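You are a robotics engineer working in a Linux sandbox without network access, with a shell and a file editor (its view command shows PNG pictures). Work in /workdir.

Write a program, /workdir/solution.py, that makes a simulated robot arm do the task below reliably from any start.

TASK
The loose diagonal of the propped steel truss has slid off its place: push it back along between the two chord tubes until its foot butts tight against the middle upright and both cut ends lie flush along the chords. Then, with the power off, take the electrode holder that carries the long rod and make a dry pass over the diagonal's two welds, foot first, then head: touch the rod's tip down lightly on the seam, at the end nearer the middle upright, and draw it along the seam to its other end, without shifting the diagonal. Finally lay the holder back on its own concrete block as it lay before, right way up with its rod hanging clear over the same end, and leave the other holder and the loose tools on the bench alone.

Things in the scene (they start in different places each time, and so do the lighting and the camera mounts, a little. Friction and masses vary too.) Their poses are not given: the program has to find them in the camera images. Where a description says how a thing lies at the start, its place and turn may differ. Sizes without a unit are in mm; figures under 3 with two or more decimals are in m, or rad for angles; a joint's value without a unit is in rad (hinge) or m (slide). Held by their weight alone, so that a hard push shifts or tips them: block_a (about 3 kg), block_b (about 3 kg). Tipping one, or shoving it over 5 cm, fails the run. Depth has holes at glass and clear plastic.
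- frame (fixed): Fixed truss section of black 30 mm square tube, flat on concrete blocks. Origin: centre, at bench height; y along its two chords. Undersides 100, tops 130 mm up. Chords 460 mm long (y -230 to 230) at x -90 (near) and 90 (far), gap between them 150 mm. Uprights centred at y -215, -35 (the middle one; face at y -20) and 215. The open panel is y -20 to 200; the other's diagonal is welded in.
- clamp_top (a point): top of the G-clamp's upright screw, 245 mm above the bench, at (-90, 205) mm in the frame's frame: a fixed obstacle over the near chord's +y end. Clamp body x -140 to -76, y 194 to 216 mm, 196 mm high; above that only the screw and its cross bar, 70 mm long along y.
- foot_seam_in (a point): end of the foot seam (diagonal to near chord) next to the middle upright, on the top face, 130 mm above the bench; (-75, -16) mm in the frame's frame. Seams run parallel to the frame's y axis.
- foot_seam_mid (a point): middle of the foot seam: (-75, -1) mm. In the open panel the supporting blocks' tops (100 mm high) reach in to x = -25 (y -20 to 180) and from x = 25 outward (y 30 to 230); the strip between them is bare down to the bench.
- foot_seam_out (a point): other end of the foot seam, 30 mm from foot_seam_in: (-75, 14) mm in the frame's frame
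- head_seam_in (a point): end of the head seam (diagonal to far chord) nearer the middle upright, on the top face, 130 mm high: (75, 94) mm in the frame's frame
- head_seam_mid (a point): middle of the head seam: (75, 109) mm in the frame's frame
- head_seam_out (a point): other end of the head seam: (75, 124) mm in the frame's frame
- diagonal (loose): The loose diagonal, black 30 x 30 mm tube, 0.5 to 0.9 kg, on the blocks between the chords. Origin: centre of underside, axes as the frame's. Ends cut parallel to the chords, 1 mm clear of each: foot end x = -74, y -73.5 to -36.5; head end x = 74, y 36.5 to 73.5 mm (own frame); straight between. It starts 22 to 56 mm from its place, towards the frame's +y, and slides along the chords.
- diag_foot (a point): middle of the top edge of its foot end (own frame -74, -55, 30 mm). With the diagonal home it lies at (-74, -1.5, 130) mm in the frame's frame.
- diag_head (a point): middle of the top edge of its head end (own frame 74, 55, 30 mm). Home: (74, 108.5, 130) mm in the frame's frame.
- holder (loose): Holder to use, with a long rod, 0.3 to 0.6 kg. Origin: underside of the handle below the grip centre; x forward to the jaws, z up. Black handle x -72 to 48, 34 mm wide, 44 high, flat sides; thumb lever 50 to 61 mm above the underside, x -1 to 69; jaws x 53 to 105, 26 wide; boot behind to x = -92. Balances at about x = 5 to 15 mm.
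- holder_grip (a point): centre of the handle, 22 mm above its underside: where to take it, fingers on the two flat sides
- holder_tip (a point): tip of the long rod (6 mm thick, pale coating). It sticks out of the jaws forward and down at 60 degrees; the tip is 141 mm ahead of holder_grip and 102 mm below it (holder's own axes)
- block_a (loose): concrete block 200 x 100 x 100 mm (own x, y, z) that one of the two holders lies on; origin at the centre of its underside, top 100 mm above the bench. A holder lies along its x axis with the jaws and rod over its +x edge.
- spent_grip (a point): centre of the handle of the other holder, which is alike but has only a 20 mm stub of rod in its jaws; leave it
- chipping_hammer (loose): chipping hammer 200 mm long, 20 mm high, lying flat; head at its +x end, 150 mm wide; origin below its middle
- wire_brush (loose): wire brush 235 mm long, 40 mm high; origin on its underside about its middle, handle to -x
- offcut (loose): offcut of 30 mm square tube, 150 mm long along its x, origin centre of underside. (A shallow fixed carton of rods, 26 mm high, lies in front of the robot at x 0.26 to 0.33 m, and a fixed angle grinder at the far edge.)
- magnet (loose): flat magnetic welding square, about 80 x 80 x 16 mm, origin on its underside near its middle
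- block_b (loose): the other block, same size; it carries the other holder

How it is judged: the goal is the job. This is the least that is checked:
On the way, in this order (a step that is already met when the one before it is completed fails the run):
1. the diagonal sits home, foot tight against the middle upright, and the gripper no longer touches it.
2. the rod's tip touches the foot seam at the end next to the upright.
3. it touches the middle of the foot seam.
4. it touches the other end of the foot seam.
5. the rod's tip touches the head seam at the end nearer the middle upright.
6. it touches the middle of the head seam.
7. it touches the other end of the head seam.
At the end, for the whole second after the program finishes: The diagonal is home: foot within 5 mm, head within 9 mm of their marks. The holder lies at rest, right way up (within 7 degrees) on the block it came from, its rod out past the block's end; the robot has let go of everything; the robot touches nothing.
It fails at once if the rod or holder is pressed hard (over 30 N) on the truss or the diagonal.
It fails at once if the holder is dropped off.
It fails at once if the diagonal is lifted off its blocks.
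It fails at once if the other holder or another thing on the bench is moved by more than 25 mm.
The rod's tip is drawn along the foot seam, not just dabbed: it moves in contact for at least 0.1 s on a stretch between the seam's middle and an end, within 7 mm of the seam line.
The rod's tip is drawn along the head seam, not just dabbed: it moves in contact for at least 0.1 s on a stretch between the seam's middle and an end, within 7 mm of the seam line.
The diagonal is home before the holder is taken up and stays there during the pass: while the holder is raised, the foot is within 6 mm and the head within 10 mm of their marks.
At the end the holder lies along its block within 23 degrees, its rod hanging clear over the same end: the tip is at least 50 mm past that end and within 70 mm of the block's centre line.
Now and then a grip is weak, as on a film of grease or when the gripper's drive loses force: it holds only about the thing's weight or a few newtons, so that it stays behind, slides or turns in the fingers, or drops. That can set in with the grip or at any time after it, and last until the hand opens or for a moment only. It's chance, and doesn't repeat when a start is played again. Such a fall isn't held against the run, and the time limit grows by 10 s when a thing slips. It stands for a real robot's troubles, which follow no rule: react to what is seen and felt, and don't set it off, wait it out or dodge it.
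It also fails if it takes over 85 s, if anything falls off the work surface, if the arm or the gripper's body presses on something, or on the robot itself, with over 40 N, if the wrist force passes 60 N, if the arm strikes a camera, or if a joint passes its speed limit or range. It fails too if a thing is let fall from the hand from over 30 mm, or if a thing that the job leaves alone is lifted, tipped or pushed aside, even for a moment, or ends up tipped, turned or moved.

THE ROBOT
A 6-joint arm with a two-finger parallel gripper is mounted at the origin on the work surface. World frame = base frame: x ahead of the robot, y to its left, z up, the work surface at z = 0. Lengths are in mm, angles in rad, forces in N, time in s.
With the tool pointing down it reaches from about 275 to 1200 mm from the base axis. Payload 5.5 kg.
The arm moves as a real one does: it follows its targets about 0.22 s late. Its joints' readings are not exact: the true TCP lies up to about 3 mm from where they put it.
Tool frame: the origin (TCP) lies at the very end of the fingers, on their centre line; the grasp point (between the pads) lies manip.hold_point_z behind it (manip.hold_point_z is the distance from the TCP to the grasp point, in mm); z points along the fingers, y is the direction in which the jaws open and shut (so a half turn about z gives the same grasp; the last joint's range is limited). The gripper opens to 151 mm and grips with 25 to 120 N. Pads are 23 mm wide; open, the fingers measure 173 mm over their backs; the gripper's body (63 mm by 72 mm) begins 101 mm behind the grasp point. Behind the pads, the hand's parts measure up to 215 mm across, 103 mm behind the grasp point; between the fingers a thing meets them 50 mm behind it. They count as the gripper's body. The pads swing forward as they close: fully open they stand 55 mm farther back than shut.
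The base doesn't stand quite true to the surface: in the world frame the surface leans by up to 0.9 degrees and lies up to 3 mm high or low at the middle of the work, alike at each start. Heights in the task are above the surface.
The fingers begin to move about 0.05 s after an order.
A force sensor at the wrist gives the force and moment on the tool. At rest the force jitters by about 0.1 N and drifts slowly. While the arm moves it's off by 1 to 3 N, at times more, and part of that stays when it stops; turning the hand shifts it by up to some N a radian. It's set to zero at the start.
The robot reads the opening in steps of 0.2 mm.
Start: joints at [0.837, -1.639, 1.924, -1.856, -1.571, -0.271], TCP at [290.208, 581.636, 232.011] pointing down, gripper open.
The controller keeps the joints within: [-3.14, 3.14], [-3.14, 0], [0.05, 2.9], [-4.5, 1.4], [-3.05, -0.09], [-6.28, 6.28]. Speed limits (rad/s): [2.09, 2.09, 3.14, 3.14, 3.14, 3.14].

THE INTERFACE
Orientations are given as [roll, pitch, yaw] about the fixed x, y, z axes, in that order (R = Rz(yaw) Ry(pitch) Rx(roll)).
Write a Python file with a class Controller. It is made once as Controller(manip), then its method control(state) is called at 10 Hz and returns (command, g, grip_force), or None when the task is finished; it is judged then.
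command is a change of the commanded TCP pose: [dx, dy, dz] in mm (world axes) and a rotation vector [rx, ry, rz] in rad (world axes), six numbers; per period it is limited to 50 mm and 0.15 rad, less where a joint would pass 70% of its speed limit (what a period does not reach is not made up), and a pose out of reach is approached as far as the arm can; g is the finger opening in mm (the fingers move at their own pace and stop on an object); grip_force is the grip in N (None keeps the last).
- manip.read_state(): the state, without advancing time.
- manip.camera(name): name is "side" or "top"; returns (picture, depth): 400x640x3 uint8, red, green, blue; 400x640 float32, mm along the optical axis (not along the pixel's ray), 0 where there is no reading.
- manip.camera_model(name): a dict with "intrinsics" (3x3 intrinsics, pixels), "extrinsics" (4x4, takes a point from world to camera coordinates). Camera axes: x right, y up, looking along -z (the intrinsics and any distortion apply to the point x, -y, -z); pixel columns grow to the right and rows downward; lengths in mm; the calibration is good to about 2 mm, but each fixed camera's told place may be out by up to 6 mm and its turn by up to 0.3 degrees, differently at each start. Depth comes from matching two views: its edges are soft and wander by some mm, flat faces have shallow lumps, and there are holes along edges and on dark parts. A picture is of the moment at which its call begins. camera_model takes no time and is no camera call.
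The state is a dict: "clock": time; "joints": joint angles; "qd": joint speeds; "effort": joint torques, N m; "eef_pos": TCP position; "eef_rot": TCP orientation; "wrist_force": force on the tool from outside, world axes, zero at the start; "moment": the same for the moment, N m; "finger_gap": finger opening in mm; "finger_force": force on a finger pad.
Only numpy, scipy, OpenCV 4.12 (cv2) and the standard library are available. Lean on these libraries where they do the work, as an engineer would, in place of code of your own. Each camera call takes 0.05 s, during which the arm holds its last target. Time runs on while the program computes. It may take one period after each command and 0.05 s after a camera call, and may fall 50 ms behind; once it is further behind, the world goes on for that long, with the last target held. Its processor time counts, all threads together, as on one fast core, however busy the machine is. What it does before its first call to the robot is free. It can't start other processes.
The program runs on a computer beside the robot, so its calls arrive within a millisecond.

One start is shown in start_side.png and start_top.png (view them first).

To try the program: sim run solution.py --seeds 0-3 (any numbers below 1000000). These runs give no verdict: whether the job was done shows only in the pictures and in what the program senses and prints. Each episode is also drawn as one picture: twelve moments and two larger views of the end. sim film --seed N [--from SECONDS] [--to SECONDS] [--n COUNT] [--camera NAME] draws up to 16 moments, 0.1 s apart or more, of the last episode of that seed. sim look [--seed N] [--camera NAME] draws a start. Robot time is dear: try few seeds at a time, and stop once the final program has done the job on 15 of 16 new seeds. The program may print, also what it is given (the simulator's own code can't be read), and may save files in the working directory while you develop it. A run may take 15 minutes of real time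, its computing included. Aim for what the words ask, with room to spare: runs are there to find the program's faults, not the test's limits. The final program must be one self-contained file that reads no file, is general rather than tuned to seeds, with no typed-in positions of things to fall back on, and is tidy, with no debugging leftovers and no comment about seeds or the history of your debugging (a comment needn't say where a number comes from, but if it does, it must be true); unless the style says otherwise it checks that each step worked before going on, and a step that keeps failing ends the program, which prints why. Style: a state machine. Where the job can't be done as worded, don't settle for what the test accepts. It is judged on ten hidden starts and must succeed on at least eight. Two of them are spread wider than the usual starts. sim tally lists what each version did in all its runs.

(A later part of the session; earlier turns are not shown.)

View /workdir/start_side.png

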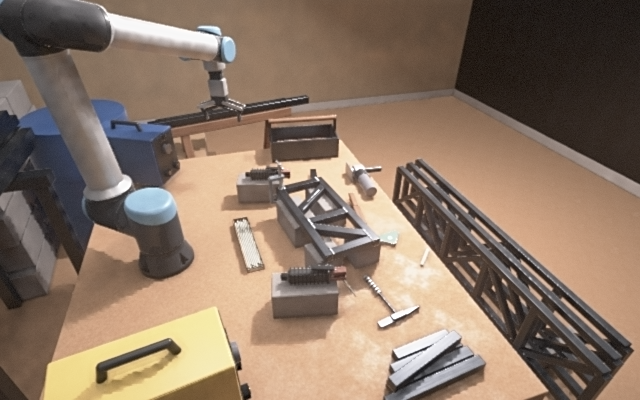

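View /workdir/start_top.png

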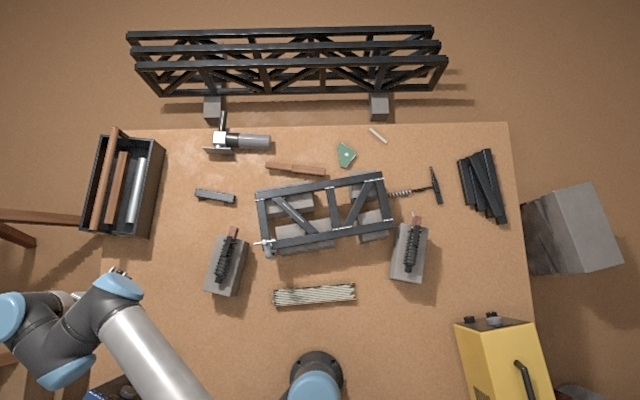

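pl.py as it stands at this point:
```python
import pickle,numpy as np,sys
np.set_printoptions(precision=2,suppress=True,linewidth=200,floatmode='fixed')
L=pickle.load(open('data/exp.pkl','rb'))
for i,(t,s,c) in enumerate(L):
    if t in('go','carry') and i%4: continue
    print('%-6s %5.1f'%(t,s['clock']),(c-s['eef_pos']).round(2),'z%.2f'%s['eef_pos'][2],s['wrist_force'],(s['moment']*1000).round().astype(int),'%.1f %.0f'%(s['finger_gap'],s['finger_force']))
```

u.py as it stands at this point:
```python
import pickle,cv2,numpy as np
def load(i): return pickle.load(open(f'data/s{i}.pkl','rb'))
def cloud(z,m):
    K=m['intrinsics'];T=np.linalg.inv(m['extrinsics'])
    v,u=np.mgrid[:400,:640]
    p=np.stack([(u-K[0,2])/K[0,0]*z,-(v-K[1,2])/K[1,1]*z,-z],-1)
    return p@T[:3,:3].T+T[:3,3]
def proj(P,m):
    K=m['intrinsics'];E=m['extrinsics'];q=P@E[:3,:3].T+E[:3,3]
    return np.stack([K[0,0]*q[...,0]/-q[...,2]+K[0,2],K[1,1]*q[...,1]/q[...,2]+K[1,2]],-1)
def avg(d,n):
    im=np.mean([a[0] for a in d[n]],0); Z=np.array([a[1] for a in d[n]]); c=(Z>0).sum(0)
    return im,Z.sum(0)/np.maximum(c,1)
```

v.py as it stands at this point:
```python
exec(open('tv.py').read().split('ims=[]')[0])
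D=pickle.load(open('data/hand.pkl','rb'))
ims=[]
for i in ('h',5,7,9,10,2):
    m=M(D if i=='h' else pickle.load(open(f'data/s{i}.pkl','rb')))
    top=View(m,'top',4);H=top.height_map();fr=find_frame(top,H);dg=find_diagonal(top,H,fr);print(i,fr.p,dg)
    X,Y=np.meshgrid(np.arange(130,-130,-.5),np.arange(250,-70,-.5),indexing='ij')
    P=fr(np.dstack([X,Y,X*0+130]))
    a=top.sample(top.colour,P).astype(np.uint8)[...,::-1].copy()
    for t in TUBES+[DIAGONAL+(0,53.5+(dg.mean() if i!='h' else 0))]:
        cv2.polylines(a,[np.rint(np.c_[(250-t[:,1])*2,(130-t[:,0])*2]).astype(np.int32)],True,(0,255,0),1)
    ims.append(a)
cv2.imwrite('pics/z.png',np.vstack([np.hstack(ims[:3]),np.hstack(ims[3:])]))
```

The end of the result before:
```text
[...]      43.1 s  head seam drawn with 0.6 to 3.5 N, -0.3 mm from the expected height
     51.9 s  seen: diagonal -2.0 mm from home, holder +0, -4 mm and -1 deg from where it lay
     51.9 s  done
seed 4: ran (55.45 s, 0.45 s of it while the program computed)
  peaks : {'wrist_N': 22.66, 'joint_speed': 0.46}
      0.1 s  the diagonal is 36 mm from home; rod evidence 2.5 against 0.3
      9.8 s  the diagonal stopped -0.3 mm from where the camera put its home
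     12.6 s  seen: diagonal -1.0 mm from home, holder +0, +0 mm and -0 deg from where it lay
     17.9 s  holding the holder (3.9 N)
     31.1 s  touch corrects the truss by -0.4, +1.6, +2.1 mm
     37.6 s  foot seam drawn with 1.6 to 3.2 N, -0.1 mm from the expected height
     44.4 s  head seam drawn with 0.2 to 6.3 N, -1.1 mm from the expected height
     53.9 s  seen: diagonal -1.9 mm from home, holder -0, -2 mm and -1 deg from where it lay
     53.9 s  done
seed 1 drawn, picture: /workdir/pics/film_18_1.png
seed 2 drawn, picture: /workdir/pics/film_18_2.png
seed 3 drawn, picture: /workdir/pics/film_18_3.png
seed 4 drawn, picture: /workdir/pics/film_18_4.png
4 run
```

```bash
cd /workdir; cat > pl.py <<'E'
import pickle,numpy as np,sys
np.set_printoptions(precision=2,suppress=True,linewidth=200,floatmode='fixed')
L=pickle.load(open('data/run%s.pkl'%sys.argv[1],'rb'))['log']
for i,(t,s,c) in enumerate(L):
    if float(sys.argv[2])<=s['clock']<=float(sys.argv[3]) and i%int((sys.argv+[1])[4])==0:
        print('%-6s %5.1f'%(t[:6],s['clock']),s['eef_pos'].round(1),(c-s['eef_pos']).round(1),s['wrist_force'].round(1),(s['moment']*1000).round().astype(int),'%.1f %.0f'%(s['finger_gap'],s['finger_force']))
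E
python3 pl.py 1 6 11.6; echo; python3 pl.py 4 38.5 44.4
cat > v.py <<'E'
from u import *
d=load(7);a=avg(d,'top');b=avg(d,'side')
def dz(z,lo,hi): return cv2.applyColorMap(np.clip((hi-z)/(hi-lo)*255,0,255).astype(np.uint8),cv2.COLORMAP_TURBO)
r=[]
for (im,z),n,lo,hi in((a,'top',1200,1450),(b,'side',1700,2100)):
    u,v=proj(np.array([480.,375,60]),d[n+'_model']).astype(int)
    r.append(np.hstack([im[v-30:v+30,u-30:u+30,::-1].astype(np.uint8),dz(z[v-30:v+30,u-30:u+30],lo,hi)]))
cv2.imwrite('pics/z.png',cv2.resize(np.vstack(r),None,fx=9,fy=9,interpolation=0))
E
python3 v.py; sim film --seed 1 --from 7 --to 11.5 --n 8 --camera side
```

View /workdir/pics/z.png

```text
push     6.1 [609.30 112.90 114.50] [-0.00  0.00 -5.10] [0.40 0.40 0.40] [ 36 -18  -1] 0.0 0
push     6.2 [609.30 112.90 112.40] [-0.00  0.00 -3.00] [-0.00  0.60 -0.00] [35 -7 -2] 0.0 0
push     6.3 [609.30 112.90 110.80] [ 0.00  0.00 -1.40] [0.00 0.70 0.00] [ 28 -18  -1] 0.0 0
push     6.4 [609.30 112.90 110.00] [ 0.00  0.00 -0.60] [-0.10  0.80 -0.10] [ 39 -15  10] 0.0 0
push     6.5 [609.30 112.90 109.70] [ 0.50 -2.40 -0.20] [0.30 0.70 0.00] [21 -1 -9] -0.0 0
push     6.6 [609.30 112.80 109.50] [ 1.00 -4.80 -0.10] [-0.00  0.90  0.10] [ 50 -16 -14] 0.0 0
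push     6.7 [609.50 111.90 109.50] [ 1.30 -6.40 -0.00] [0.10 0.70 0.00] [ 50   0 -23] 0.0 0
push     6.8 [609.90 110.20 109.40] [ 1.50 -7.10  0.00] [ 0.00  0.80 -0.00] [ 43 -10 -10] 0.0 0
push     6.9 [610.30 108.10 109.40] [ 1.50 -7.50  0.00] [0.40 0.80 0.00] [ 32 -17 -11] -0.0 0
push     7.0 [610.80 105.80 109.40] [ 1.60 -7.60  0.00] [-0.00  0.90  0.20] [35 -6 -7] -0.0 0
push     7.1 [611.30 103.40 109.50] [ 1.60 -7.70  0.00] [0.10 0.70 0.40] [21 -6 -7] -0.0 0
push     7.2 [611.80 101.00 109.50] [ 1.60 -7.70  0.00] [-0.10  0.90 -0.20] [26  1 -3] 0.0 0
push     7.3 [612.30  98.60 109.50] [ 1.60 -7.70  0.00] [ 0.30  0.30 -0.20] [ 20 -21 -14] -0.0 0
push     7.4 [612.80  96.10 109.50] [ 1.60 -7.70  0.00] [-0.00  0.60  0.10] [ 19 -13   6] 0.0 0
push     7.5 [613.30  93.70 109.50] [ 1.60 -7.70  0.00] [0.10 0.70 0.40] [33 -9 -4] 0.0 0
push     7.6 [613.80  91.20 109.50] [ 1.60 -7.70  0.00] [0.00 0.60 0.00] [ 30 -22 -25] 0.0 0
push     7.7 [614.30  88.80 109.50] [ 1.60 -7.70  0.00] [0.30 0.30 0.00] [ 34 -13  -5] 0.0 0
push     7.8 [614.80  86.40 109.50] [ 1.60 -7.70  0.00] [0.20 0.50 0.30] [ 21 -15 -15] 0.0 0
push     7.9 [615.30  84.00 109.50] [ 1.60 -7.80  0.10] [-0.30  3.00  0.10] [963 182 -15] -0.0 1
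push     8.0 [615.80  81.60 109.50] [ 1.60 -7.90  0.10] [0.30 2.70 0.30] [774  30   0] -0.0 1
push     8.1 [616.30  79.20 109.50] [ 1.60 -7.90  0.00] [-0.40  2.90  0.30] [788  66 -19] -0.0 1
push     8.2 [616.80  76.80 109.50] [ 1.60 -7.90  0.10] [0.00 2.60 0.20] [776  72 -12] -0.0 1
push     8.3 [617.30  74.30 109.50] [ 1.30 -6.40  0.00] [-0.40  2.80  0.30] [822  79   4] -0.0 1
push     8.4 [617.80  71.90 109.50] [ 1.00 -5.00  0.00] [-0.30  2.50  0.90] [803 133   0] -0.0 1
push     8.5 [618.20  70.00 109.60] [ 0.80 -4.10  0.00] [-0.20  2.70  0.30] [818 167   8] -0.0 1
push     8.6 [618.50  68.60 109.50] [ 0.80 -3.60  0.00] [-0.30  2.70  0.50] [839 204 -22] -0.0 1
push     8.7 [618.70  67.40 109.60] [ 0.70 -3.40  0.00] [-0.60  2.80  0.60] [832 223 -13] -0.0 1
push     8.8 [619.00  66.30 109.60] [ 0.70 -3.30  0.00] [-0.50  2.90  0.70] [849 252 -11] -0.0 1
push     8.9 [619.20  65.30 109.60] [ 0.70 -3.30  0.00] [-0.70  2.70  1.00] [864 278 -24] -0.0 1
push     9.0 [619.40  64.30 109.60] [ 0.70 -3.30  0.00] [-0.80  2.80  0.80] [868 289 -16] -0.0 1
push     9.1 [619.60  63.30 109.60] [ 0.70 -3.30  0.00] [-0.70  2.70  0.90] [856 310 -13] -0.0 1
push     9.2 [619.80  62.30 109.60] [ 0.70 -3.30  0.00] [-0.50  2.80  1.10] [862 306  -4] -0.0 1
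push     9.3 [620.00  61.40 109.60] [ 0.70 -3.30  0.00] [-0.70  3.00  1.00] [866 304 -13] -0.0 1
push     9.4 [620.20  60.40 109.60] [ 0.70 -3.30  0.00] [-0.90  2.60  1.10] [855 317  -6] -0.0 1
push     9.5 [620.40  59.40 109.60] [ 0.70 -3.30  0.00] [-0.70  2.80  1.00] [878 313 -20] -0.0 1
push     9.6 [620.60  58.40 109.60] [ 0.70 -3.30  0.00] [-0.60  3.20  1.40] [876 329 -14] -0.0 1
push     9.7 [620.80  57.40 109.60] [ 0.70 -3.30  0.00] [-0.50  3.00  1.10] [870 322 -12] -0.0 1
push     9.8 [621.00  56.50 109.60] [ 0.70 -3.30  0.00] [-0.90  2.90  1.40] [875 319 -11] -0.0 1
push     9.9 [621.20  55.50 109.60] [ 0.70 -3.30  0.00] [-0.70  2.90  1.30] [882 324 -10] -0.0 1
push    10.0 [621.40  54.50 109.60] [ 0.70 -3.30  0.00] [-0.80  2.90  1.00] [881 312 -21] -0.0 1
push    10.1 [621.60  53.50 109.60] [ 0.70 -3.30  0.00] [-0.50  2.90  1.30] [886 305 -25] -0.0 1
push    10.2 [621.80  52.50 109.60] [ 0.70 -3.30  0.00] [-0.60  3.00  1.40] [879 333 -17] -0.0 1
push    10.3 [622.00  51.60 109.60] [ 0.70 -3.30  0.00] [-0.60  2.60  1.20] [877 319 -16] -0.0 1
push    10.4 [622.20  50.60 109.60] [ 0.70 -3.30  0.00] [-0.50  2.90  1.30] [886 321 -17] -0.0 1
push    10.5 [622.40  49.60 109.70] [ 0.70 -3.30 -0.00] [-0.50  2.90  1.30] [887 317 -23] -0.0 1
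push    10.6 [622.60  48.60 109.70] [ 0.70 -3.30 -0.00] [-0.70  3.00  1.20] [888 323 -20] -0.0 1
push    10.7 [622.80  47.70 109.60] [ 0.70 -3.30  0.00] [-0.80  2.90  1.30] [879 324  -8] -0.0 1
push    10.8 [622.90  46.90 109.60] [ 0.80 -3.50  0.00] [-3.50  7.60  4.20] [2625 1372  -35] -0.0 4
push    10.9 [623.00  46.30 109.60] [0.00 0.00 0.00] [-6.20 12.80  7.80] [4609 2465  -58] -0.0 6
push    11.0 [623.00  46.10 109.60] [-0.00  0.30  0.00] [-7.90 17.50 10.40] [6466 3187  -52] -0.0 9
push    11.1 [622.90  46.30 109.60] [-3.00  2.60 -0.00] [-5.50 12.90  7.50] [4662 2188  -44] -0.0 6
push    11.2 [622.80  46.60 109.60] [-5.90  5.10 -0.10] [-1.30  6.90  3.20] [2423  585   -4] -0.0 3
inspec  11.3 [621.80  47.20 109.60] [-4.90  4.50  4.90] [ 0.50  0.60 -0.00] [ -4 -48 -14] -0.0 0
inspec  11.4 [619.80  49.00 109.70] [-2.80  2.60 19.20] [ 0.40  0.90 -0.20] [ 43  14 -21] 0.0 0
inspec  11.5 [618.20  50.40 111.80] [-1.20  1.20 39.20] [ 0.30  0.50 -1.40] [ 63  -4 -11] 0.0 0
inspec  11.6 [617.30  51.10 118.70] [-0.30  0.50 59.20] [-0.20  0.60 -1.40] [34 22 -2] 0.0 0

draw_s  38.5 [478.20 115.50 233.00] [53.70 16.40 -0.70] [ 0.20  1.10 -3.60] [  47 -101  -11] 30.3 123
draw_s  38.6 [497.10 121.10 232.90] [43.00 13.20 -0.60] [ 1.60  0.40 -4.00] [  77 -143  -11] 30.3 123
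draw_s  38.7 [513.40 126.00 232.60] [29.50  9.10 -0.40] [ 1.00 -0.10 -4.00] [  74 -204  -14] 30.3 123
draw_s  38.8 [526.20 130.00 232.40] [16.70  5.10 -1.70] [ 1.00  0.10 -3.90] [ 104 -254    7] 30.3 123
draw_s  38.9 [534.60 132.60 232.10] [ 8.30  2.50 -5.30] [ 1.00  0.20 -3.80] [  89 -222   12] 30.3 123
draw_s  39.0 [539.10 134.00 231.30] [ 3.80  1.10 -8.40] [ 0.80  0.20 -3.20] [  72 -149  -11] 30.3 123
draw_s  39.1 [541.10 134.60 229.40] [ 1.70  0.40 -8.10] [ 1.30  0.00 -3.40] [  48 -106   -8] 30.3 123
draw_s  39.2 [542.00 134.90 226.40] [ 0.90  0.20 -5.10] [ 0.50  0.20 -3.60] [ 42 -54   2] 30.3 123
draw_s  39.3 [542.30 135.00 223.80] [ 0.60  0.10 -2.50] [ 0.60  0.30 -3.90] [ 43 -45  -3] 30.3 123
draw_s  39.4 [542.40 135.10 222.20] [ 0.40  0.00 -0.90] [ 0.50 -0.10 -3.50] [ 37 -24   2] 30.3 123
draw_s  39.5 [542.50 135.10 221.50] [ 0.40 -0.00 -0.20] [ 0.70 -0.00 -3.60] [ 30 -38   5] 30.3 123
draw_s  39.6 [542.60 135.10 221.10] [ 0.30 -0.00  0.10] [ 0.70  0.20 -3.80] [ 24 -41   4] 30.3 123
draw_s  39.7 [542.60 135.10 221.00] [ 0.30 -0.00  0.30] [ 0.70  0.10 -3.50] [ 36 -37 -10] 30.3 123
draw_s  39.8 [542.60 135.10 221.00] [ 0.30 -0.00 -0.20] [ 0.60  0.20 -3.60] [ 42 -45  -3] 30.3 123
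draw_s  39.9 [542.60 135.10 220.90] [ 0.30 -0.00 -0.70] [ 0.70  0.20 -3.60] [ 50 -19  -7] 30.3 123
draw_s  40.0 [542.60 135.10 220.80] [ 0.30 -0.00 -1.00] [ 0.60  0.30 -3.50] [ 42 -31 -17] 30.3 123
draw_s  40.1 [542.60 135.10 220.40] [ 0.30 -0.00 -1.10] [ 0.60  0.10 -3.50] [ 26 -41  -1] 30.3 123
draw_s  40.2 [542.60 135.10 220.00] [ 0.30 -0.00 -1.20] [ 0.60  0.20 -3.50] [ 36 -42  -8] 30.3 123
draw_s  40.3 [542.60 135.10 219.50] [ 0.30 -0.00 -1.20] [ 0.60 -0.00 -3.40] [ 25 -31 -17] 30.3 123
draw_s  40.4 [542.60 135.10 219.00] [ 0.30 -0.00 -1.20] [ 0.70  0.20 -3.60] [ 40 -46   2] 30.3 123
draw_s  40.5 [542.60 135.10 218.50] [ 0.30 -0.00 -1.20] [ 0.70 -0.20 -3.60] [ 34 -47  12] 30.3 123
draw_s  40.6 [542.60 135.10 218.00] [ 0.30 -0.00 -1.20] [ 0.70  0.10 -3.50] [ 25 -49  -2] 30.3 123
draw_s  40.7 [542.60 135.10 217.50] [ 0.30 -0.00 -1.20] [ 0.70  0.10 -3.40] [ 50 -36 -22] 30.3 123
draw_s  40.8 [542.60 135.10 217.00] [ 0.30 -0.00 -1.20] [ 0.50  0.00 -3.20] [ 33 -53   6] 30.3 123
draw_s  40.9 [542.70 135.10 216.60] [ 0.20 -0.00 -1.30] [ 0.50 -0.00 -2.20] [ 39 -40  -9] 30.3 123
draw_s  41.0 [542.70 135.10 216.20] [ 0.10 -0.00 -0.10] [ 0.00  0.00 -1.10] [ 37 -50  13] 30.3 123
draw_s  41.1 [542.80 135.00 215.80] [ 0.10 -0.00  0.30] [ 0.10 -0.10 -0.70] [  28 -189  -21] 30.3 123
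draw_s  41.2 [542.90 135.10 215.80] [-0.00 -0.00  0.20] [ 1.10  0.20 -1.50] [ 141 -609    7] 30.3 123
draw_s  41.3 [542.90 135.10 215.90] [0.20 1.30 0.00] [ 1.10  0.30 -1.70] [ 108 -549    3] 30.3 123
draw_s  41.4 [542.90 135.10 216.00] [ 0.50  2.70 -0.00] [ 0.50 -0.40 -1.10] [ -90 -301  -32] 30.3 123
draw_s  41.5 [543.00 135.60 216.00] [ 0.70  3.60 -0.10] [ 0.20 -0.40 -1.10] [ -95 -130  -50] 30.3 123
draw_s  41.6 [543.10 136.50 215.80] [ 0.90  4.00 -0.10] [ 0.70 -0.20 -3.40] [ -35 -286  -11] 30.3 123
draw_s  41.7 [543.20 137.70 215.70] [1.00 4.30 0.10] [-3.50 -1.80  0.80] [-791 1287 -194] 30.3 123
draw_s  41.8 [543.40 138.90 215.70] [1.00 4.40 0.20] [-3.00 -0.90  0.20] [-572 1113 -168] 30.3 123
draw_s  41.9 [543.70 140.30 215.60] [1.00 4.40 0.10] [-2.20 -1.40 -1.90] [-553  600 -160] 30.3 123
draw_s  42.0 [544.00 141.60 215.60] [1.00 4.40 0.00] [-2.40 -1.10 -1.70] [-516  616 -149] 30.3 123
draw_s  42.1 [544.30 143.00 215.60] [ 1.00  4.40 -0.00] [-2.30 -1.30 -2.30] [-520  627 -164] 30.3 123
draw_s  42.2 [544.50 144.40 215.60] [1.00 4.40 0.10] [-1.80  0.10  0.60] [ -65  879 -125] 30.3 123
draw_s  42.3 [544.80 145.70 215.50] [1.00 4.40 0.10] [ 0.20  0.40 -1.50] [ -19 -118 -108] 30.3 123
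draw_s  42.4 [545.00 147.10 215.40] [1.00 4.40 0.00] [ 1.30 -1.20 -2.20] [-573 -434 -148] 30.3 123
draw_s  42.5 [545.20 148.50 215.40] [1.10 4.40 0.30] [-5.50 -2.70  2.70] [-1085  1983  -217] 30.3 124
draw_s  42.6 [545.60 149.90 215.40] [0.90 4.40 0.40] [-1.10  0.20  0.60] [ -15  624 -107] 30.3 123
draw_s  42.7 [545.80 151.30 215.40] [1.00 4.40 0.20] [ 1.40  0.40 -2.50] [ 154 -261    7] 30.3 123
draw_s  42.8 [546.00 152.60 215.40] [1.00 4.40 0.10] [-2.10 -2.50 -2.10] [-812  533 -196] 30.3 123
draw_s  42.9 [546.30 154.00 215.50] [1.00 4.40 0.20] [-3.60 -1.10  1.10] [-655 1401 -165] 30.3 123
draw_s  43.0 [546.50 155.40 215.40] [1.00 4.40 0.20] [-3.20 -1.40 -0.20] [-679 1193 -162] 30.3 123
draw_s  43.1 [546.90 156.80 215.40] [0.90 4.40 0.30] [-0.30  0.90  0.20] [ -20  406 -125] 30.3 123
draw_s  43.2 [547.10 158.10 215.40] [1.00 4.40 0.10] [-2.40 -1.40 -2.50] [-602  576 -172] 30.3 123
draw_s  43.3 [547.40 159.50 215.40] [ 0.90  4.40 -0.00] [-0.00 -1.20 -2.30] [-460  -38 -130] 30.3 123
draw_s  43.4 [547.70 160.90 215.40] [ 0.90  4.40 -0.10] [-0.10 -1.00 -2.00] [-423  -16 -155] 30.3 123
draw_s  43.5 [547.90 162.30 215.30] [ 0.90  4.20 -0.10] [ 0.80 -1.40 -2.20] [-574 -291 -162] 30.3 123
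draw_s  43.6 [548.20 163.60 215.30] [ 0.60  2.80 -0.10] [ 0.80 -0.80 -2.00] [-420 -177 -170] 30.3 123
draw_s  43.7 [548.40 164.90 215.20] [ 0.40  1.60 -0.20] [ 0.40 -0.20 -2.10] [-320 -145 -124] 30.3 123
draw_s  43.8 [548.70 165.70 215.10] [ 0.10  0.80 -0.10] [ 0.60  0.40 -0.60] [  10 -108  -63] 30.3 123
draw_s  43.9 [548.80 166.10 215.10] [-0.00  0.40 -0.20] [ 1.60 -0.20 -1.30] [  46 -741  -32] 30.3 123
draw_s  44.0 [548.90 166.40 215.10] [-0.10  0.10  2.40] [ 1.60  0.30 -1.00] [ 198 -763    6] 30.3 123
draw_s  44.1 [548.90 166.40 215.20] [-0.10  0.10  8.40] [ 1.70  0.30 -1.30] [ 141 -769   -6] 30.3 123
draw_s  44.2 [548.80 166.50 216.00] [ 0.10  0.10 13.60] [ 1.10 -0.20 -2.80] [  71 -331   -9] 30.3 123
draw_s  44.3 [548.50 166.50 218.70] [ 0.40  0.10 13.40] [ 0.30  0.20 -4.50] [ 41 -20  -1] 30.3 123
put_ba  44.4 [548.50 166.50 223.20] [ 0.30  0.00 11.60] [ 0.40  0.20 -3.80] [ 36 -33 -14] 30.3 123
picture: /workdir/pics/part_0_1.png
```

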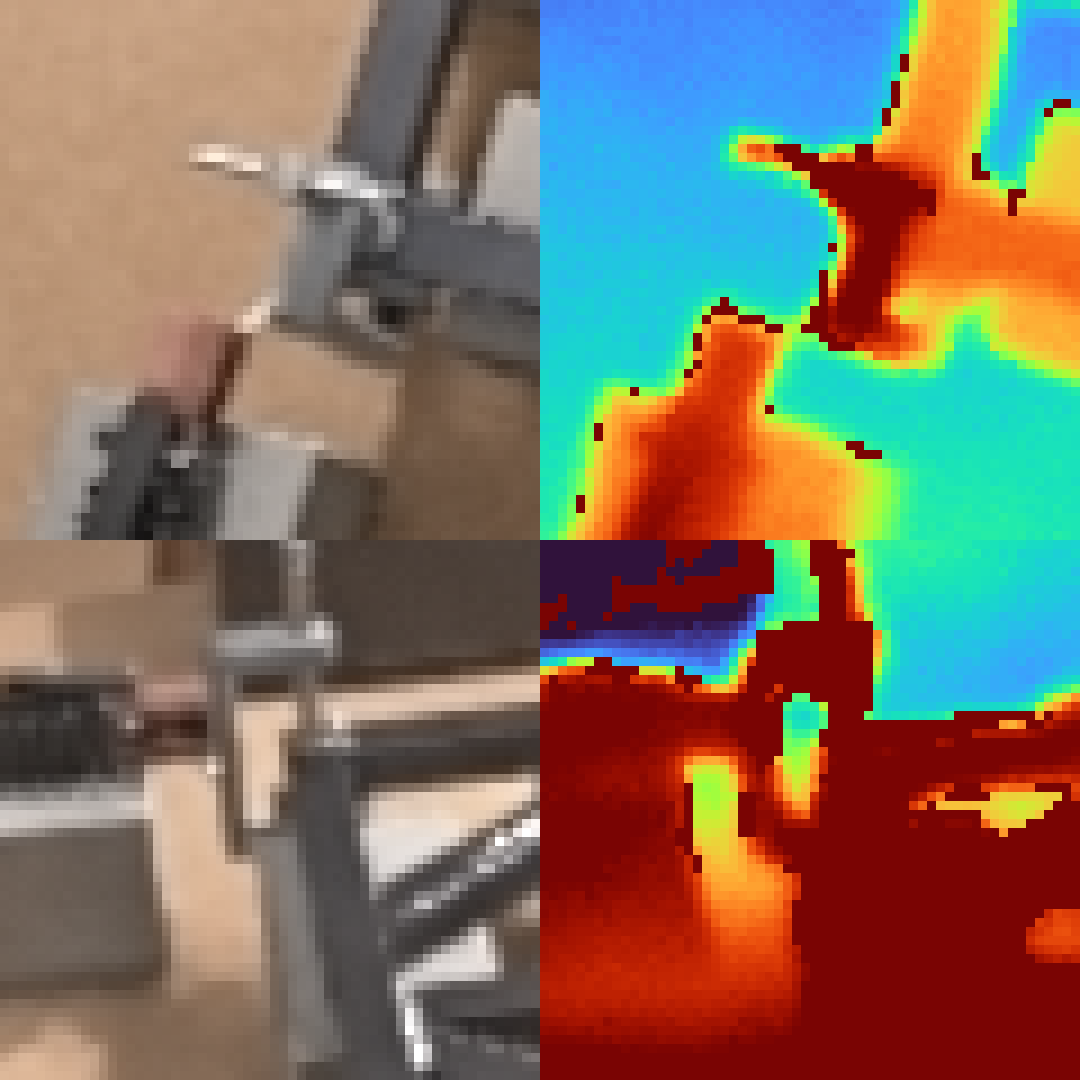

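```bash
cd /workdir; cat > ps.py <<'E'
import pickle,numpy as np,sys
from scipy.spatial.transform import Rotation as R
np.set_printoptions(precision=1,suppress=True,linewidth=250,floatmode='fixed')
for sd in sys.argv[1:]:
    L=pickle.load(open('data/run%s.pkl'%sd,'rb'))['log']
    L=[l for l in L if l[0]=='draw_seam']
    F=np.array([l[1]['wrist_force'] for l in L]);P=np.array([l[1]['eef_pos'] for l in L]);C=np.array([l[2] for l in L])
    d=np.linalg.norm(np.diff(C,axis=0)[:,:2],axis=1); k=np.where(abs(d-np.median(d[(d>.8)&(d<2.1)]))<.02)[0]
    for seg in np.split(k,np.where(np.diff(k)>3)[0]+1):
        if len(seg)<8: continue
        a,b=seg[0],seg[-1]+6; ey=C[seg[-1]]-C[a]; ey[2]=0; ey/=np.linalg.norm(ey); ex=np.cross(ey,[0,0,1])
        f=F[a-4:b]-F[a-12:a-8].mean(0)
        print(sd,'fx',f@ex);print(sd,'fy',f@ey);print(sd,'fz',f[:,2]);print(sd,' z',P[a-4:b,2]-P[a,2]);print()
E
python3 ps.py 1 2 3 4; python3 pl.py 4 23 30.5
```

```text
1 fx [ 0.0 -0.2 -0.4  0.0  0.4  0.4  0.4 -0.5 -0.6 -0.4 -0.4 -0.3 -0.4 -0.4 -0.5 -0.6 -0.7 -0.5  0.0 -0.4 -0.4 -0.2 -0.4 -0.4 -0.4 -0.7 -0.6 -0.4 -0.6 -0.3 -0.1]
1 fy [-0.1 -0.1 -0.3 -0.2 -0.1 -0.2 -0.4 -0.6 -0.6 -0.3 -0.8 -0.7 -0.6 -0.8 -0.7 -0.4 -0.6 -0.6 -0.8 -1.0 -0.9 -0.5 -0.5 -0.6 -0.8 -0.5 -0.5 -0.6 -0.5 -0.1  0.8]
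1 fz [-0.0  1.2  2.2  2.6  2.5  2.3  2.4  3.1  3.2  3.0  3.2  3.0  3.0  2.8  3.1  3.0  2.8  3.2  2.9  3.3  3.0  2.9  2.9  3.2  2.8  2.9  2.9  3.1  2.9  2.8  2.3]
1  z [ 1.3  0.8  0.4  0.1  0.0  0.1  0.1  0.2  0.1  0.1  0.1  0.1  0.1  0.1  0.1  0.1  0.1  0.1  0.1  0.1  0.1  0.1  0.1  0.1  0.1  0.1  0.0  0.0  0.0  0.0 -0.1]

1 fx [-0.3 -0.6 -0.2  0.5  0.6  0.7  0.3  0.2  0.2  0.3  0.1  0.2  0.4  0.6  0.9  1.2  1.3  1.3  0.3  0.2  0.8  0.8  0.8  0.6  1.2  0.9  0.3  0.6  0.8  1.2  0.5]
1 fy [-0.1 -0.2 -0.0 -0.2  0.3  0.2 -0.4  0.2 -0.9 -0.9 -0.8 -0.7 -1.0 -1.2 -0.5 -0.7 -1.3 -1.8 -2.0 -1.4  0.1 -1.6 -2.1 -2.3 -1.6 -2.4 -2.3 -1.8  0.1 -1.6 -1.4]
1 fz [0.4 1.8 2.5 2.5 2.5 2.3 2.6 2.0 1.6 1.7 1.5 1.7 1.7 1.6 1.2 1.2 1.5 1.3 2.6 3.2 3.9 3.1 3.4 3.1 1.9 2.7 3.3 3.3 3.7 1.7 3.5]
1  z [ 1.2  0.8  0.4  0.0  0.0  0.1  0.1  0.1 -0.0 -0.1 -0.1 -0.2 -0.3 -0.4 -0.5 -0.6 -0.7 -0.8 -0.9 -0.9 -1.0 -1.0 -1.0 -1.0 -1.0 -1.0 -1.1 -1.1 -1.1 -1.1 -1.1]

2 fx [-0.3 -0.6 -0.7 -0.4  0.4  0.3 -0.1 -1.1 -0.8 -0.5 -0.7 -0.9 -0.9 -1.0 -1.2 -1.1 -0.7 -0.7 -0.9 -0.6 -0.4 -0.9 -0.5 -0.6 -0.6 -1.0 -0.7 -0.5 -0.9 -0.3  0.3]
2 fy [-0.1 -0.1 -0.4 -0.1  0.2  0.2 -0.3 -0.8 -0.5 -0.6 -0.5 -0.8 -0.7 -0.2 -0.4 -0.6 -0.9 -0.5 -0.8 -0.4 -0.6 -0.4 -0.2 -0.5 -0.4 -0.3 -0.5 -0.8 -0.7 -0.0  0.0]
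2 fz [0.4 1.5 2.4 2.7 2.5 2.4 2.6 3.5 3.4 3.5 3.3 3.2 3.0 2.9 2.9 3.1 2.9 2.8 3.1 2.7 2.6 2.8 2.8 2.6 2.8 2.8 2.8 3.1 2.9 2.5 2.1]
2  z [ 1.2  0.8  0.4  0.1  0.0  0.1  0.1  0.1  0.1  0.1  0.1  0.1  0.1  0.2  0.1  0.1  0.1  0.1  0.1  0.1  0.1  0.1  0.1  0.1  0.0  0.0  0.0 -0.0 -0.0 -0.0 -0.1]

2 fx [-0.0 -0.5 -0.7 -0.8  0.4  0.5  0.0  0.1  0.4 -0.2 -0.4 -0.7  0.3  0.5  0.3  0.5 -0.3  1.0 -0.2  0.4  0.3  0.6  0.2  0.6  0.4  0.3  0.8  1.9 -0.7  0.4  1.3]
2 fy [-0.1 -0.1 -0.3 -0.2  0.4  0.3 -0.4 -0.6 -1.1 -0.7 -0.3 -0.9  0.0 -1.3 -1.3 -1.4 -0.6 -2.0  0.6 -2.0 -1.5 -1.6 -1.5 -1.8 -1.9 -1.8 -2.1 -0.6 -1.5 -0.8 -1.1]
2 fz [0.3 1.4 2.6 3.4 2.4 2.3 2.8 2.7 1.3 1.7 2.5 1.3 2.6 1.6 1.9 2.2 1.6 1.9 3.9 2.3 2.0 2.4 2.8 1.7 2.5 2.4 3.1 0.1 2.8 1.6 2.4]
2  z [ 1.2  0.8  0.4  0.0  0.0  0.1  0.1  0.1 -0.0 -0.1 -0.1 -0.2 -0.3 -0.3 -0.4 -0.4 -0.5 -0.6 -0.6 -0.7 -0.7 -0.7 -0.7 -0.8 -0.9 -0.9 -0.9 -0.9 -1.0 -1.0 -1.1]

3 fx [-0.2 -0.3 -0.6 -0.6  0.6  0.6  0.2 -0.6 -0.7 -0.6 -0.9 -0.7 -0.7 -0.7 -0.5 -0.8 -0.6 -0.7 -0.7 -1.0 -0.8 -0.7 -1.1 -0.8 -0.9 -0.2 -0.7 -0.5 -0.4 -0.5  0.3]
3 fy [-0.2 -0.2  0.0 -0.0  0.4  0.3 -0.3 -0.7 -0.7 -0.8 -0.4 -0.6 -0.8 -0.8 -0.8 -0.7 -0.9 -1.0 -0.7 -0.6 -0.8 -0.6 -0.5 -1.5 -0.5 -0.9 -0.7 -0.6 -0.9 -0.4  0.5]
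3 fz [-0.0  1.1  2.3  2.9  2.1  2.1  2.3  3.3  2.8  3.1  3.0  3.1  3.1  3.0  3.0  2.9  3.0  3.0  3.1  3.1  3.1  3.2  3.0  2.9  2.8  3.3  3.2  3.1  3.2  3.0  2.0]
3  z [ 1.3  0.8  0.4  0.1  0.0  0.0  0.1  0.1  0.1  0.1  0.0  0.0  0.0  0.0  0.0  0.0 -0.0 -0.0 -0.1 -0.0 -0.1 -0.1 -0.1 -0.1 -0.1 -0.1 -0.1 -0.1 -0.1 -0.1 -0.2]

3 fx [ 0.0 -0.2 -0.6 -0.4  0.5  0.5  0.1  0.4  0.5  0.6  0.6 -0.8  0.3  0.4  0.5  0.8  0.3  0.9  0.2  0.2  1.0  0.6  0.5  1.3  0.9  0.9  1.0  0.6 -0.0  1.5  1.5]
3 fy [ 0.3  0.1 -0.0 -0.1  0.4  0.3 -0.1 -0.7 -0.2 -1.4 -1.4  0.2 -1.6 -1.2 -1.3 -1.9 -1.9 -1.9 -1.1  0.0 -2.5 -1.5 -2.1 -2.8 -2.4 -2.3 -2.4 -1.7 -1.4 -2.4 -1.4]
3 fz [-0.2  1.0  2.0  2.6  1.9  2.0  2.2  0.7  0.5  0.8  1.3  1.9  1.8  1.6  2.0  2.1  2.0  2.0  1.9  3.2  3.0  2.5  2.3  1.0  2.2  2.8  2.4  2.2  2.9  3.0  3.1]
3  z [ 1.3  0.9  0.5  0.1  0.0  0.0  0.1  0.0 -0.1 -0.2 -0.3 -0.4 -0.6 -0.6 -0.7 -0.8 -0.9 -1.0 -1.0 -1.1 -1.1 -1.2 -1.2 -1.3 -1.3 -1.4 -1.4 -1.4 -1.5 -1.5 -1.5]

4 fx [ 0.0 -0.1 -0.5 -0.5  0.3  0.4 -0.0 -0.6 -0.7 -0.7 -0.4 -0.4 -0.7 -0.4 -0.8 -0.6 -0.4 -0.6 -0.4 -0.4 -0.3 -0.7 -0.4 -0.4 -0.4 -0.4 -0.7 -0.7 -0.6 -0.3  0.7]
4 fy [ 0.0 -0.0 -0.1 -0.1  0.2  0.2 -0.3 -0.8 -0.5 -1.1 -0.7 -0.6 -0.9 -1.0 -0.6 -0.5 -0.6 -0.6 -0.6 -0.6 -1.0 -0.2 -0.4 -0.6 -0.6 -0.7 -0.7 -0.5 -0.5 -0.1 -0.0]
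4 fz [0.1 0.8 2.2 2.7 2.1 2.0 2.3 3.0 2.7 2.8 3.0 3.0 3.1 2.7 2.7 3.0 2.8 2.8 2.7 3.2 3.0 2.8 2.9 3.2 2.9 2.8 3.1 2.5 3.0 2.6 1.7]
4  z [ 1.2  0.8  0.4  0.0  0.0  0.1  0.1  0.1  0.1  0.1  0.0  0.0 -0.0 -0.0 -0.0 -0.1 -0.1 -0.1 -0.1 -0.1 -0.1 -0.1 -0.2 -0.2 -0.2 -0.2 -0.2 -0.2 -0.2 -0.3 -0.3]

4 fx [-0.0 -0.1 -0.6 -0.5  0.5  0.5  0.0 -0.3  0.2 -3.7 -3.3 -2.5 -2.7 -2.6 -2.3 -0.4  1.0 -5.4 -1.7  0.8 -2.1 -3.8 -3.5 -1.1 -2.7 -0.4 -0.5  0.5  0.4 -0.1 -0.1]
4 fy [-0.1 -0.2 -0.2 -0.3  0.2  0.3 -0.5 -0.6 -0.3 -2.6 -1.6 -2.1 -1.8 -1.9 -0.5  0.2 -1.2 -3.9 -0.2  0.4 -3.1 -2.0 -2.3  0.6 -2.0 -1.4 -1.2 -1.5 -0.9 -0.4  0.2]
4 fz [0.2 1.3 2.3 2.7 2.0 1.8 2.3 2.3 0.0 4.3 3.6 1.6 1.8 1.2 4.0 1.9 1.3 6.1 4.1 1.0 1.3 4.6 3.2 3.7 1.0 1.1 1.4 1.2 1.4 1.3 2.8]
4  z [ 1.2  0.8  0.4  0.0  0.0  0.1  0.1  0.1  0.0 -0.1 -0.1 -0.2 -0.2 -0.2 -0.3 -0.3 -0.4 -0.4 -0.4 -0.4 -0.4 -0.4 -0.4 -0.4 -0.4 -0.4 -0.4 -0.5 -0.6 -0.6 -0.7]

find_t  23.0 [539.30  39.60 242.30] [ 0.20 -0.10 -6.20] [ 0.60  0.20 -3.30] [ 37 -36  -6] 30.5 122
find_t  23.1 [539.30  39.50 240.60] [ 0.20 -0.10 -7.00] [ 0.50  0.20 -3.40] [ 40 -45 -17] 30.5 122
find_t  23.2 [539.30  39.60 238.40] [ 0.20 -0.10 -7.30] [ 0.60  0.40 -3.40] [ 20 -34 -12] 30.5 122
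find_t  23.3 [539.20  39.50 236.00] [ 0.20 -0.10 -7.40] [ 0.50  0.30 -3.40] [ 31 -36 -26] 30.5 122
find_t  23.4 [539.20  39.50 233.60] [ 0.20 -0.10 -7.50] [ 0.60  0.00 -3.70] [ 44 -32 -14] 30.5 122
find_t  23.5 [539.20  39.50 231.10] [ 0.20 -0.10 -7.50] [ 0.60  0.20 -3.50] [ 54 -41  -7] 30.5 122
find_t  23.6 [539.20  39.50 228.60] [ 0.30 -0.10 -5.80] [ 0.60  0.10 -3.70] [ 45 -35  -1] 30.5 122
find_t  23.7 [539.20  39.50 226.20] [ 0.30 -0.10 -4.20] [ 0.60  0.10 -3.50] [ 49 -40   1] 30.5 122
find_t  23.8 [539.20  39.50 224.30] [ 0.30 -0.10 -3.10] [ 0.70 -0.20 -3.30] [ 42 -30  -3] 30.5 122
find_t  23.9 [539.20  39.50 223.00] [ 0.30 -0.10 -2.60] [ 0.80  0.10 -3.50] [ 44 -44  -8] 30.5 122
find_t  24.0 [539.20  39.50 222.00] [ 0.30 -0.10 -2.30] [ 0.50  0.20 -3.50] [ 50 -23  -1] 30.5 122
find_t  24.1 [539.20  39.50 221.10] [ 0.30 -0.10 -2.20] [ 0.80  0.10 -3.40] [ 39 -25 -19] 30.5 122
find_t  24.2 [539.20  39.50 220.20] [ 0.30 -0.10 -2.20] [ 0.70  0.10 -3.50] [ 46 -43   0] 30.5 122
find_t  24.3 [539.20  39.50 219.40] [ 0.30 -0.10 -2.20] [ 0.70  0.10 -3.40] [ 44 -50  -3] 30.5 122
find_t  24.4 [539.20  39.50 218.60] [ 0.30 -0.10 -2.20] [ 0.60  0.20 -3.50] [ 46 -42  -3] 30.5 122
find_t  24.5 [539.20  39.50 217.80] [ 0.30 -0.10 -2.20] [ 0.60  0.30 -3.30] [ 47 -23  -2] 30.5 122
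find_t  24.6 [539.30  39.40 217.10] [ 0.20 -0.10 -2.30] [ 0.10  0.30 -1.50] [ 81 -33  12] 30.5 122
find_t  24.7 [539.40  39.40 216.50] [0.00 0.00 1.80] [-0.30  0.30  0.50] [ 41 -32  -5] 30.5 122
find_t  24.8 [539.60  39.40 216.00] [-0.10  0.00  6.00] [ 1.80  0.10 -0.40] [  94 -959  -22] 30.5 122
find_t  24.9 [539.50  39.40 216.70] [-0.00 -0.00  7.10] [ 1.20  0.20 -2.00] [ 116 -562    6] 30.5 122
find_t  25.0 [539.20  39.50 218.50] [-2.10  0.50  5.30] [ 0.30 -0.10 -3.40] [40 -6  5] 30.5 122
find_t  25.1 [539.10  39.50 220.70] [-8.40  2.10  3.00] [ 1.10 -0.20 -3.40] [ 25 -98 -14] 30.5 122
find_t  25.2 [538.20  39.70 222.20] [-16.20   4.00   1.50] [ 1.50  0.20 -3.50] [   8 -149   -3] 30.5 122
find_t  25.3 [535.00  40.50 222.90] [-21.80   5.40   0.80] [ 1.30  0.20 -3.80] [ -11 -164   -1] 30.5 122
find_t  25.4 [529.30  41.90 223.20] [-22.50   5.60   0.50] [ 1.00  0.30 -3.80] [  20 -107    8] 30.5 122
find_t  25.5 [522.00  43.70 223.40] [-17.60   4.30   0.40] [ 0.20 -0.30 -3.60] [ 43 -39  -2] 30.5 122
find_t  25.6 [514.90  45.50 223.40] [-10.40   2.60  -2.00] [ 0.30  0.40 -3.70] [ 81  59 -10] 30.5 122
find_t  25.7 [509.60  46.80 223.40] [-5.20  1.20 -7.70] [ 0.40  0.00 -3.30] [ 70  71 -13] 30.5 122
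find_t  25.8 [506.70  47.50 222.50] [ -2.30   0.50 -12.40] [ 0.10  0.20 -3.10] [62 39  0] 30.5 122
find_t  25.9 [505.40  47.80 219.70] [ -0.90   0.10 -11.90] [ 0.70 -0.00 -2.90] [ 56  -6 -10] 30.5 122
find_t  26.0 [504.70  48.00 215.40] [-0.20  0.00 -7.70] [ 0.20  0.30 -3.10] [ 39 -19  -7] 30.5 122
find_t  26.1 [504.40  48.00 211.50] [ 0.10 -0.10 -3.80] [ 0.60  0.00 -3.70] [ 49 -48  -5] 30.5 122
find_t  26.2 [504.20  48.10 209.20] [ 0.30 -0.10 -1.50] [ 0.50  0.00 -3.90] [ 50 -30  -6] 30.5 122
find_t  26.3 [504.20  48.10 208.20] [ 0.30 -0.10 -0.40] [ 0.70  0.20 -3.70] [ 45 -34  -2] 30.5 122
find_t  26.4 [504.20  48.10 207.70] [ 2.20 -0.50  0.00] [ 0.40  0.00 -3.70] [ 42 -37   5] 30.5 122
find_t  26.5 [504.30  48.10 207.50] [ 4.10 -0.80  0.20] [ 0.20  0.20 -3.60] [49 12  7] 30.5 122
find_t  26.6 [505.00  47.90 207.50] [ 5.40 -1.10  0.30] [ 0.50  0.20 -3.50] [46 -5 -4] 30.5 122
find_t  26.7 [506.30  47.70 207.40] [ 6.00 -1.20  0.30] [ 0.70  0.10 -3.50] [ 30 -22   5] 30.5 122
find_t  26.8 [508.00  47.30 207.40] [ 5.30 -1.00  0.30] [ 0.70  0.20 -3.50] [ 46 -32 -15] 30.5 122
find_t  26.9 [509.80  47.00 207.40] [ 4.50 -0.90  0.30] [ 0.40  0.30 -3.30] [ 43 -42   1] 30.5 122
find_t  27.0 [511.40  46.70 207.40] [ 3.90 -0.70  0.30] [ 0.70  0.30 -3.50] [ 22 -54 -24] 30.5 122
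find_t  27.1 [512.70  46.50 207.40] [ 3.60 -0.70  0.30] [ 0.50  0.30 -3.50] [ 40 -46 -10] 30.5 122
find_t  27.2 [513.80  46.20 207.40] [ 3.50 -0.70  0.40] [ 0.70  0.30 -3.60] [ 32 -43 -11] 30.5 122
find_t  27.3 [514.80  46.10 207.40] [ 3.40 -0.70  0.30] [ 0.60  0.30 -3.40] [ 39 -48   1] 30.5 122
find_t  27.4 [515.80  45.90 207.40] [ 3.40 -0.70  0.30] [ 0.60  0.30 -3.70] [ 50 -39   4] 30.5 122
find_t  27.5 [516.80  45.70 207.40] [ 3.40 -0.70  0.30] [ 0.70  0.00 -3.50] [ 37 -41  -4] 30.5 122
find_t  27.6 [517.80  45.50 207.40] [ 3.40 -0.60  0.30] [ 0.40  0.10 -3.40] [ 29 -38   0] 30.5 122
find_t  27.7 [518.80  45.30 207.40] [ 3.40 -0.70  0.30] [ 0.50  0.20 -3.50] [ 36 -37  -3] 30.5 122
find_t  27.8 [519.80  45.10 207.40] [ 3.40 -0.70  0.30] [ 0.40  0.20 -3.50] [ 41 -42 -16] 30.5 122
find_t  27.9 [520.70  44.90 207.40] [ 3.40 -0.70  0.30] [ 0.40  0.20 -3.30] [ 41 -35   2] 30.5 122
find_t  28.0 [521.70  44.70 207.40] [ 3.40 -0.70  0.30] [ 0.40  0.10 -3.50] [ 35 -37   4] 30.5 122
find_t  28.1 [522.60  44.60 207.30] [-2.70  0.50  0.10] [-1.80  0.60 -2.90] [ 241 1015   76] 30.3 122
find_t  28.2 [523.10  44.50 207.20] [-8.50  1.60  0.50] [-1.70  0.90 -4.10] [ 476 1185  164] 30.3 122
find_t  28.3 [522.00  44.60 207.10] [-10.10   1.90   0.60] [ 1.00 -0.40 -3.60] [   5 -153    1] 30.3 122
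find_t  28.4 [519.00  45.30 207.30] [-7.10  1.30  0.50] [ 0.80 -0.10 -3.30] [ 21 -35 -13] 30.3 122
find_t  28.5 [515.60  45.90 207.30] [-3.70  0.70  0.40] [ 0.30  0.10 -3.90] [ 49  47 -28] 30.3 122
find_t  28.6 [513.50  46.30 207.40] [-1.60  0.30  0.40] [ 0.40  0.20 -3.30] [ 43   1 -18] 30.3 122
find_t  28.7 [512.40  46.50 207.40] [-0.50  0.10  0.30] [ 0.50 -0.00 -3.40] [51 -8 -3] 30.3 122
find_t  28.8 [512.00  46.60 207.40] [-0.40 -2.00  0.30] [ 0.70  0.20 -3.70] [ 44 -40   4] 30.3 122
find_t  28.9 [511.80  46.60 207.40] [-0.60 -3.90  0.40] [ 0.70  0.40 -3.60] [ 77 -51 -13] 30.3 122
find_t  29.0 [511.50  45.90 207.40] [-0.80 -5.20  0.40] [ 0.80  0.50 -3.70] [ 81 -42 -12] 30.3 122
find_t  29.1 [511.20  44.50 207.40] [-0.80 -5.80  0.40] [ 0.80  0.50 -3.40] [ 69 -48  -4] 30.3 122
find_t  29.2 [510.90  42.80 207.40] [-0.70 -5.10  0.40] [ 0.50  0.30 -3.50] [ 36 -36   0] 30.3 122
find_t  29.3 [510.60  41.00 207.40] [-0.50 -4.30  0.40] [ 0.60 -0.50 -3.40] [ 30 -46   0] 30.3 122
find_t  29.4 [510.30  39.50 207.40] [-0.40 -3.70  0.40] [ 0.70  0.10 -3.60] [ 20 -36  -2] 30.3 122
find_t  29.5 [510.00  38.20 207.40] [-0.40 -3.40  0.40] [ 0.60  0.10 -3.70] [ 26 -29  -4] 30.3 122
find_t  29.6 [509.80  37.10 207.40] [-0.30 -3.30  0.40] [ 0.50  0.20 -3.70] [ 25 -37 -11] 30.3 122
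find_t  29.7 [509.60  36.00 207.40] [-0.30 -3.20  0.40] [ 0.80  0.20 -3.60] [ 39 -32 -12] 30.3 122
find_t  29.8 [509.40  35.00 207.50] [-0.30 -3.20  0.40] [ 0.90  0.00 -3.70] [ 35 -28   1] 30.3 122
find_t  29.9 [509.30  34.00 207.50] [-0.30 -3.20  0.40] [ 0.70 -0.00 -3.30] [ 37 -40  -6] 30.3 122
find_t  30.0 [509.10  33.10 207.50] [-0.30 -3.20  0.40] [ 0.80 -0.00 -3.40] [ 40 -43   4] 30.3 122
find_t  30.1 [508.90  32.10 207.50] [-0.30 -3.20  0.40] [ 0.50  0.30 -3.40] [ 38 -46   3] 30.3 122
find_t  30.2 [508.70  31.10 207.50] [-0.30 -3.20  0.40] [ 0.60  0.30 -3.70] [ 38 -52 -12] 30.3 122
find_t  30.3 [508.50  30.20 207.50] [0.50 2.00 0.10] [ 1.30  2.30 -3.80] [ 970 -265  241] 30.3 122
find_t  30.4 [508.40  29.60 207.40] [1.50 6.70 0.30] [ 1.40  3.50 -3.80] [1683 -351  456] 30.3 122
find_t  30.5 [508.50  30.50 207.40] [1.80 7.90 0.40] [ 0.90  0.70 -3.40] [ 257 -191   77] 30.3 123
```

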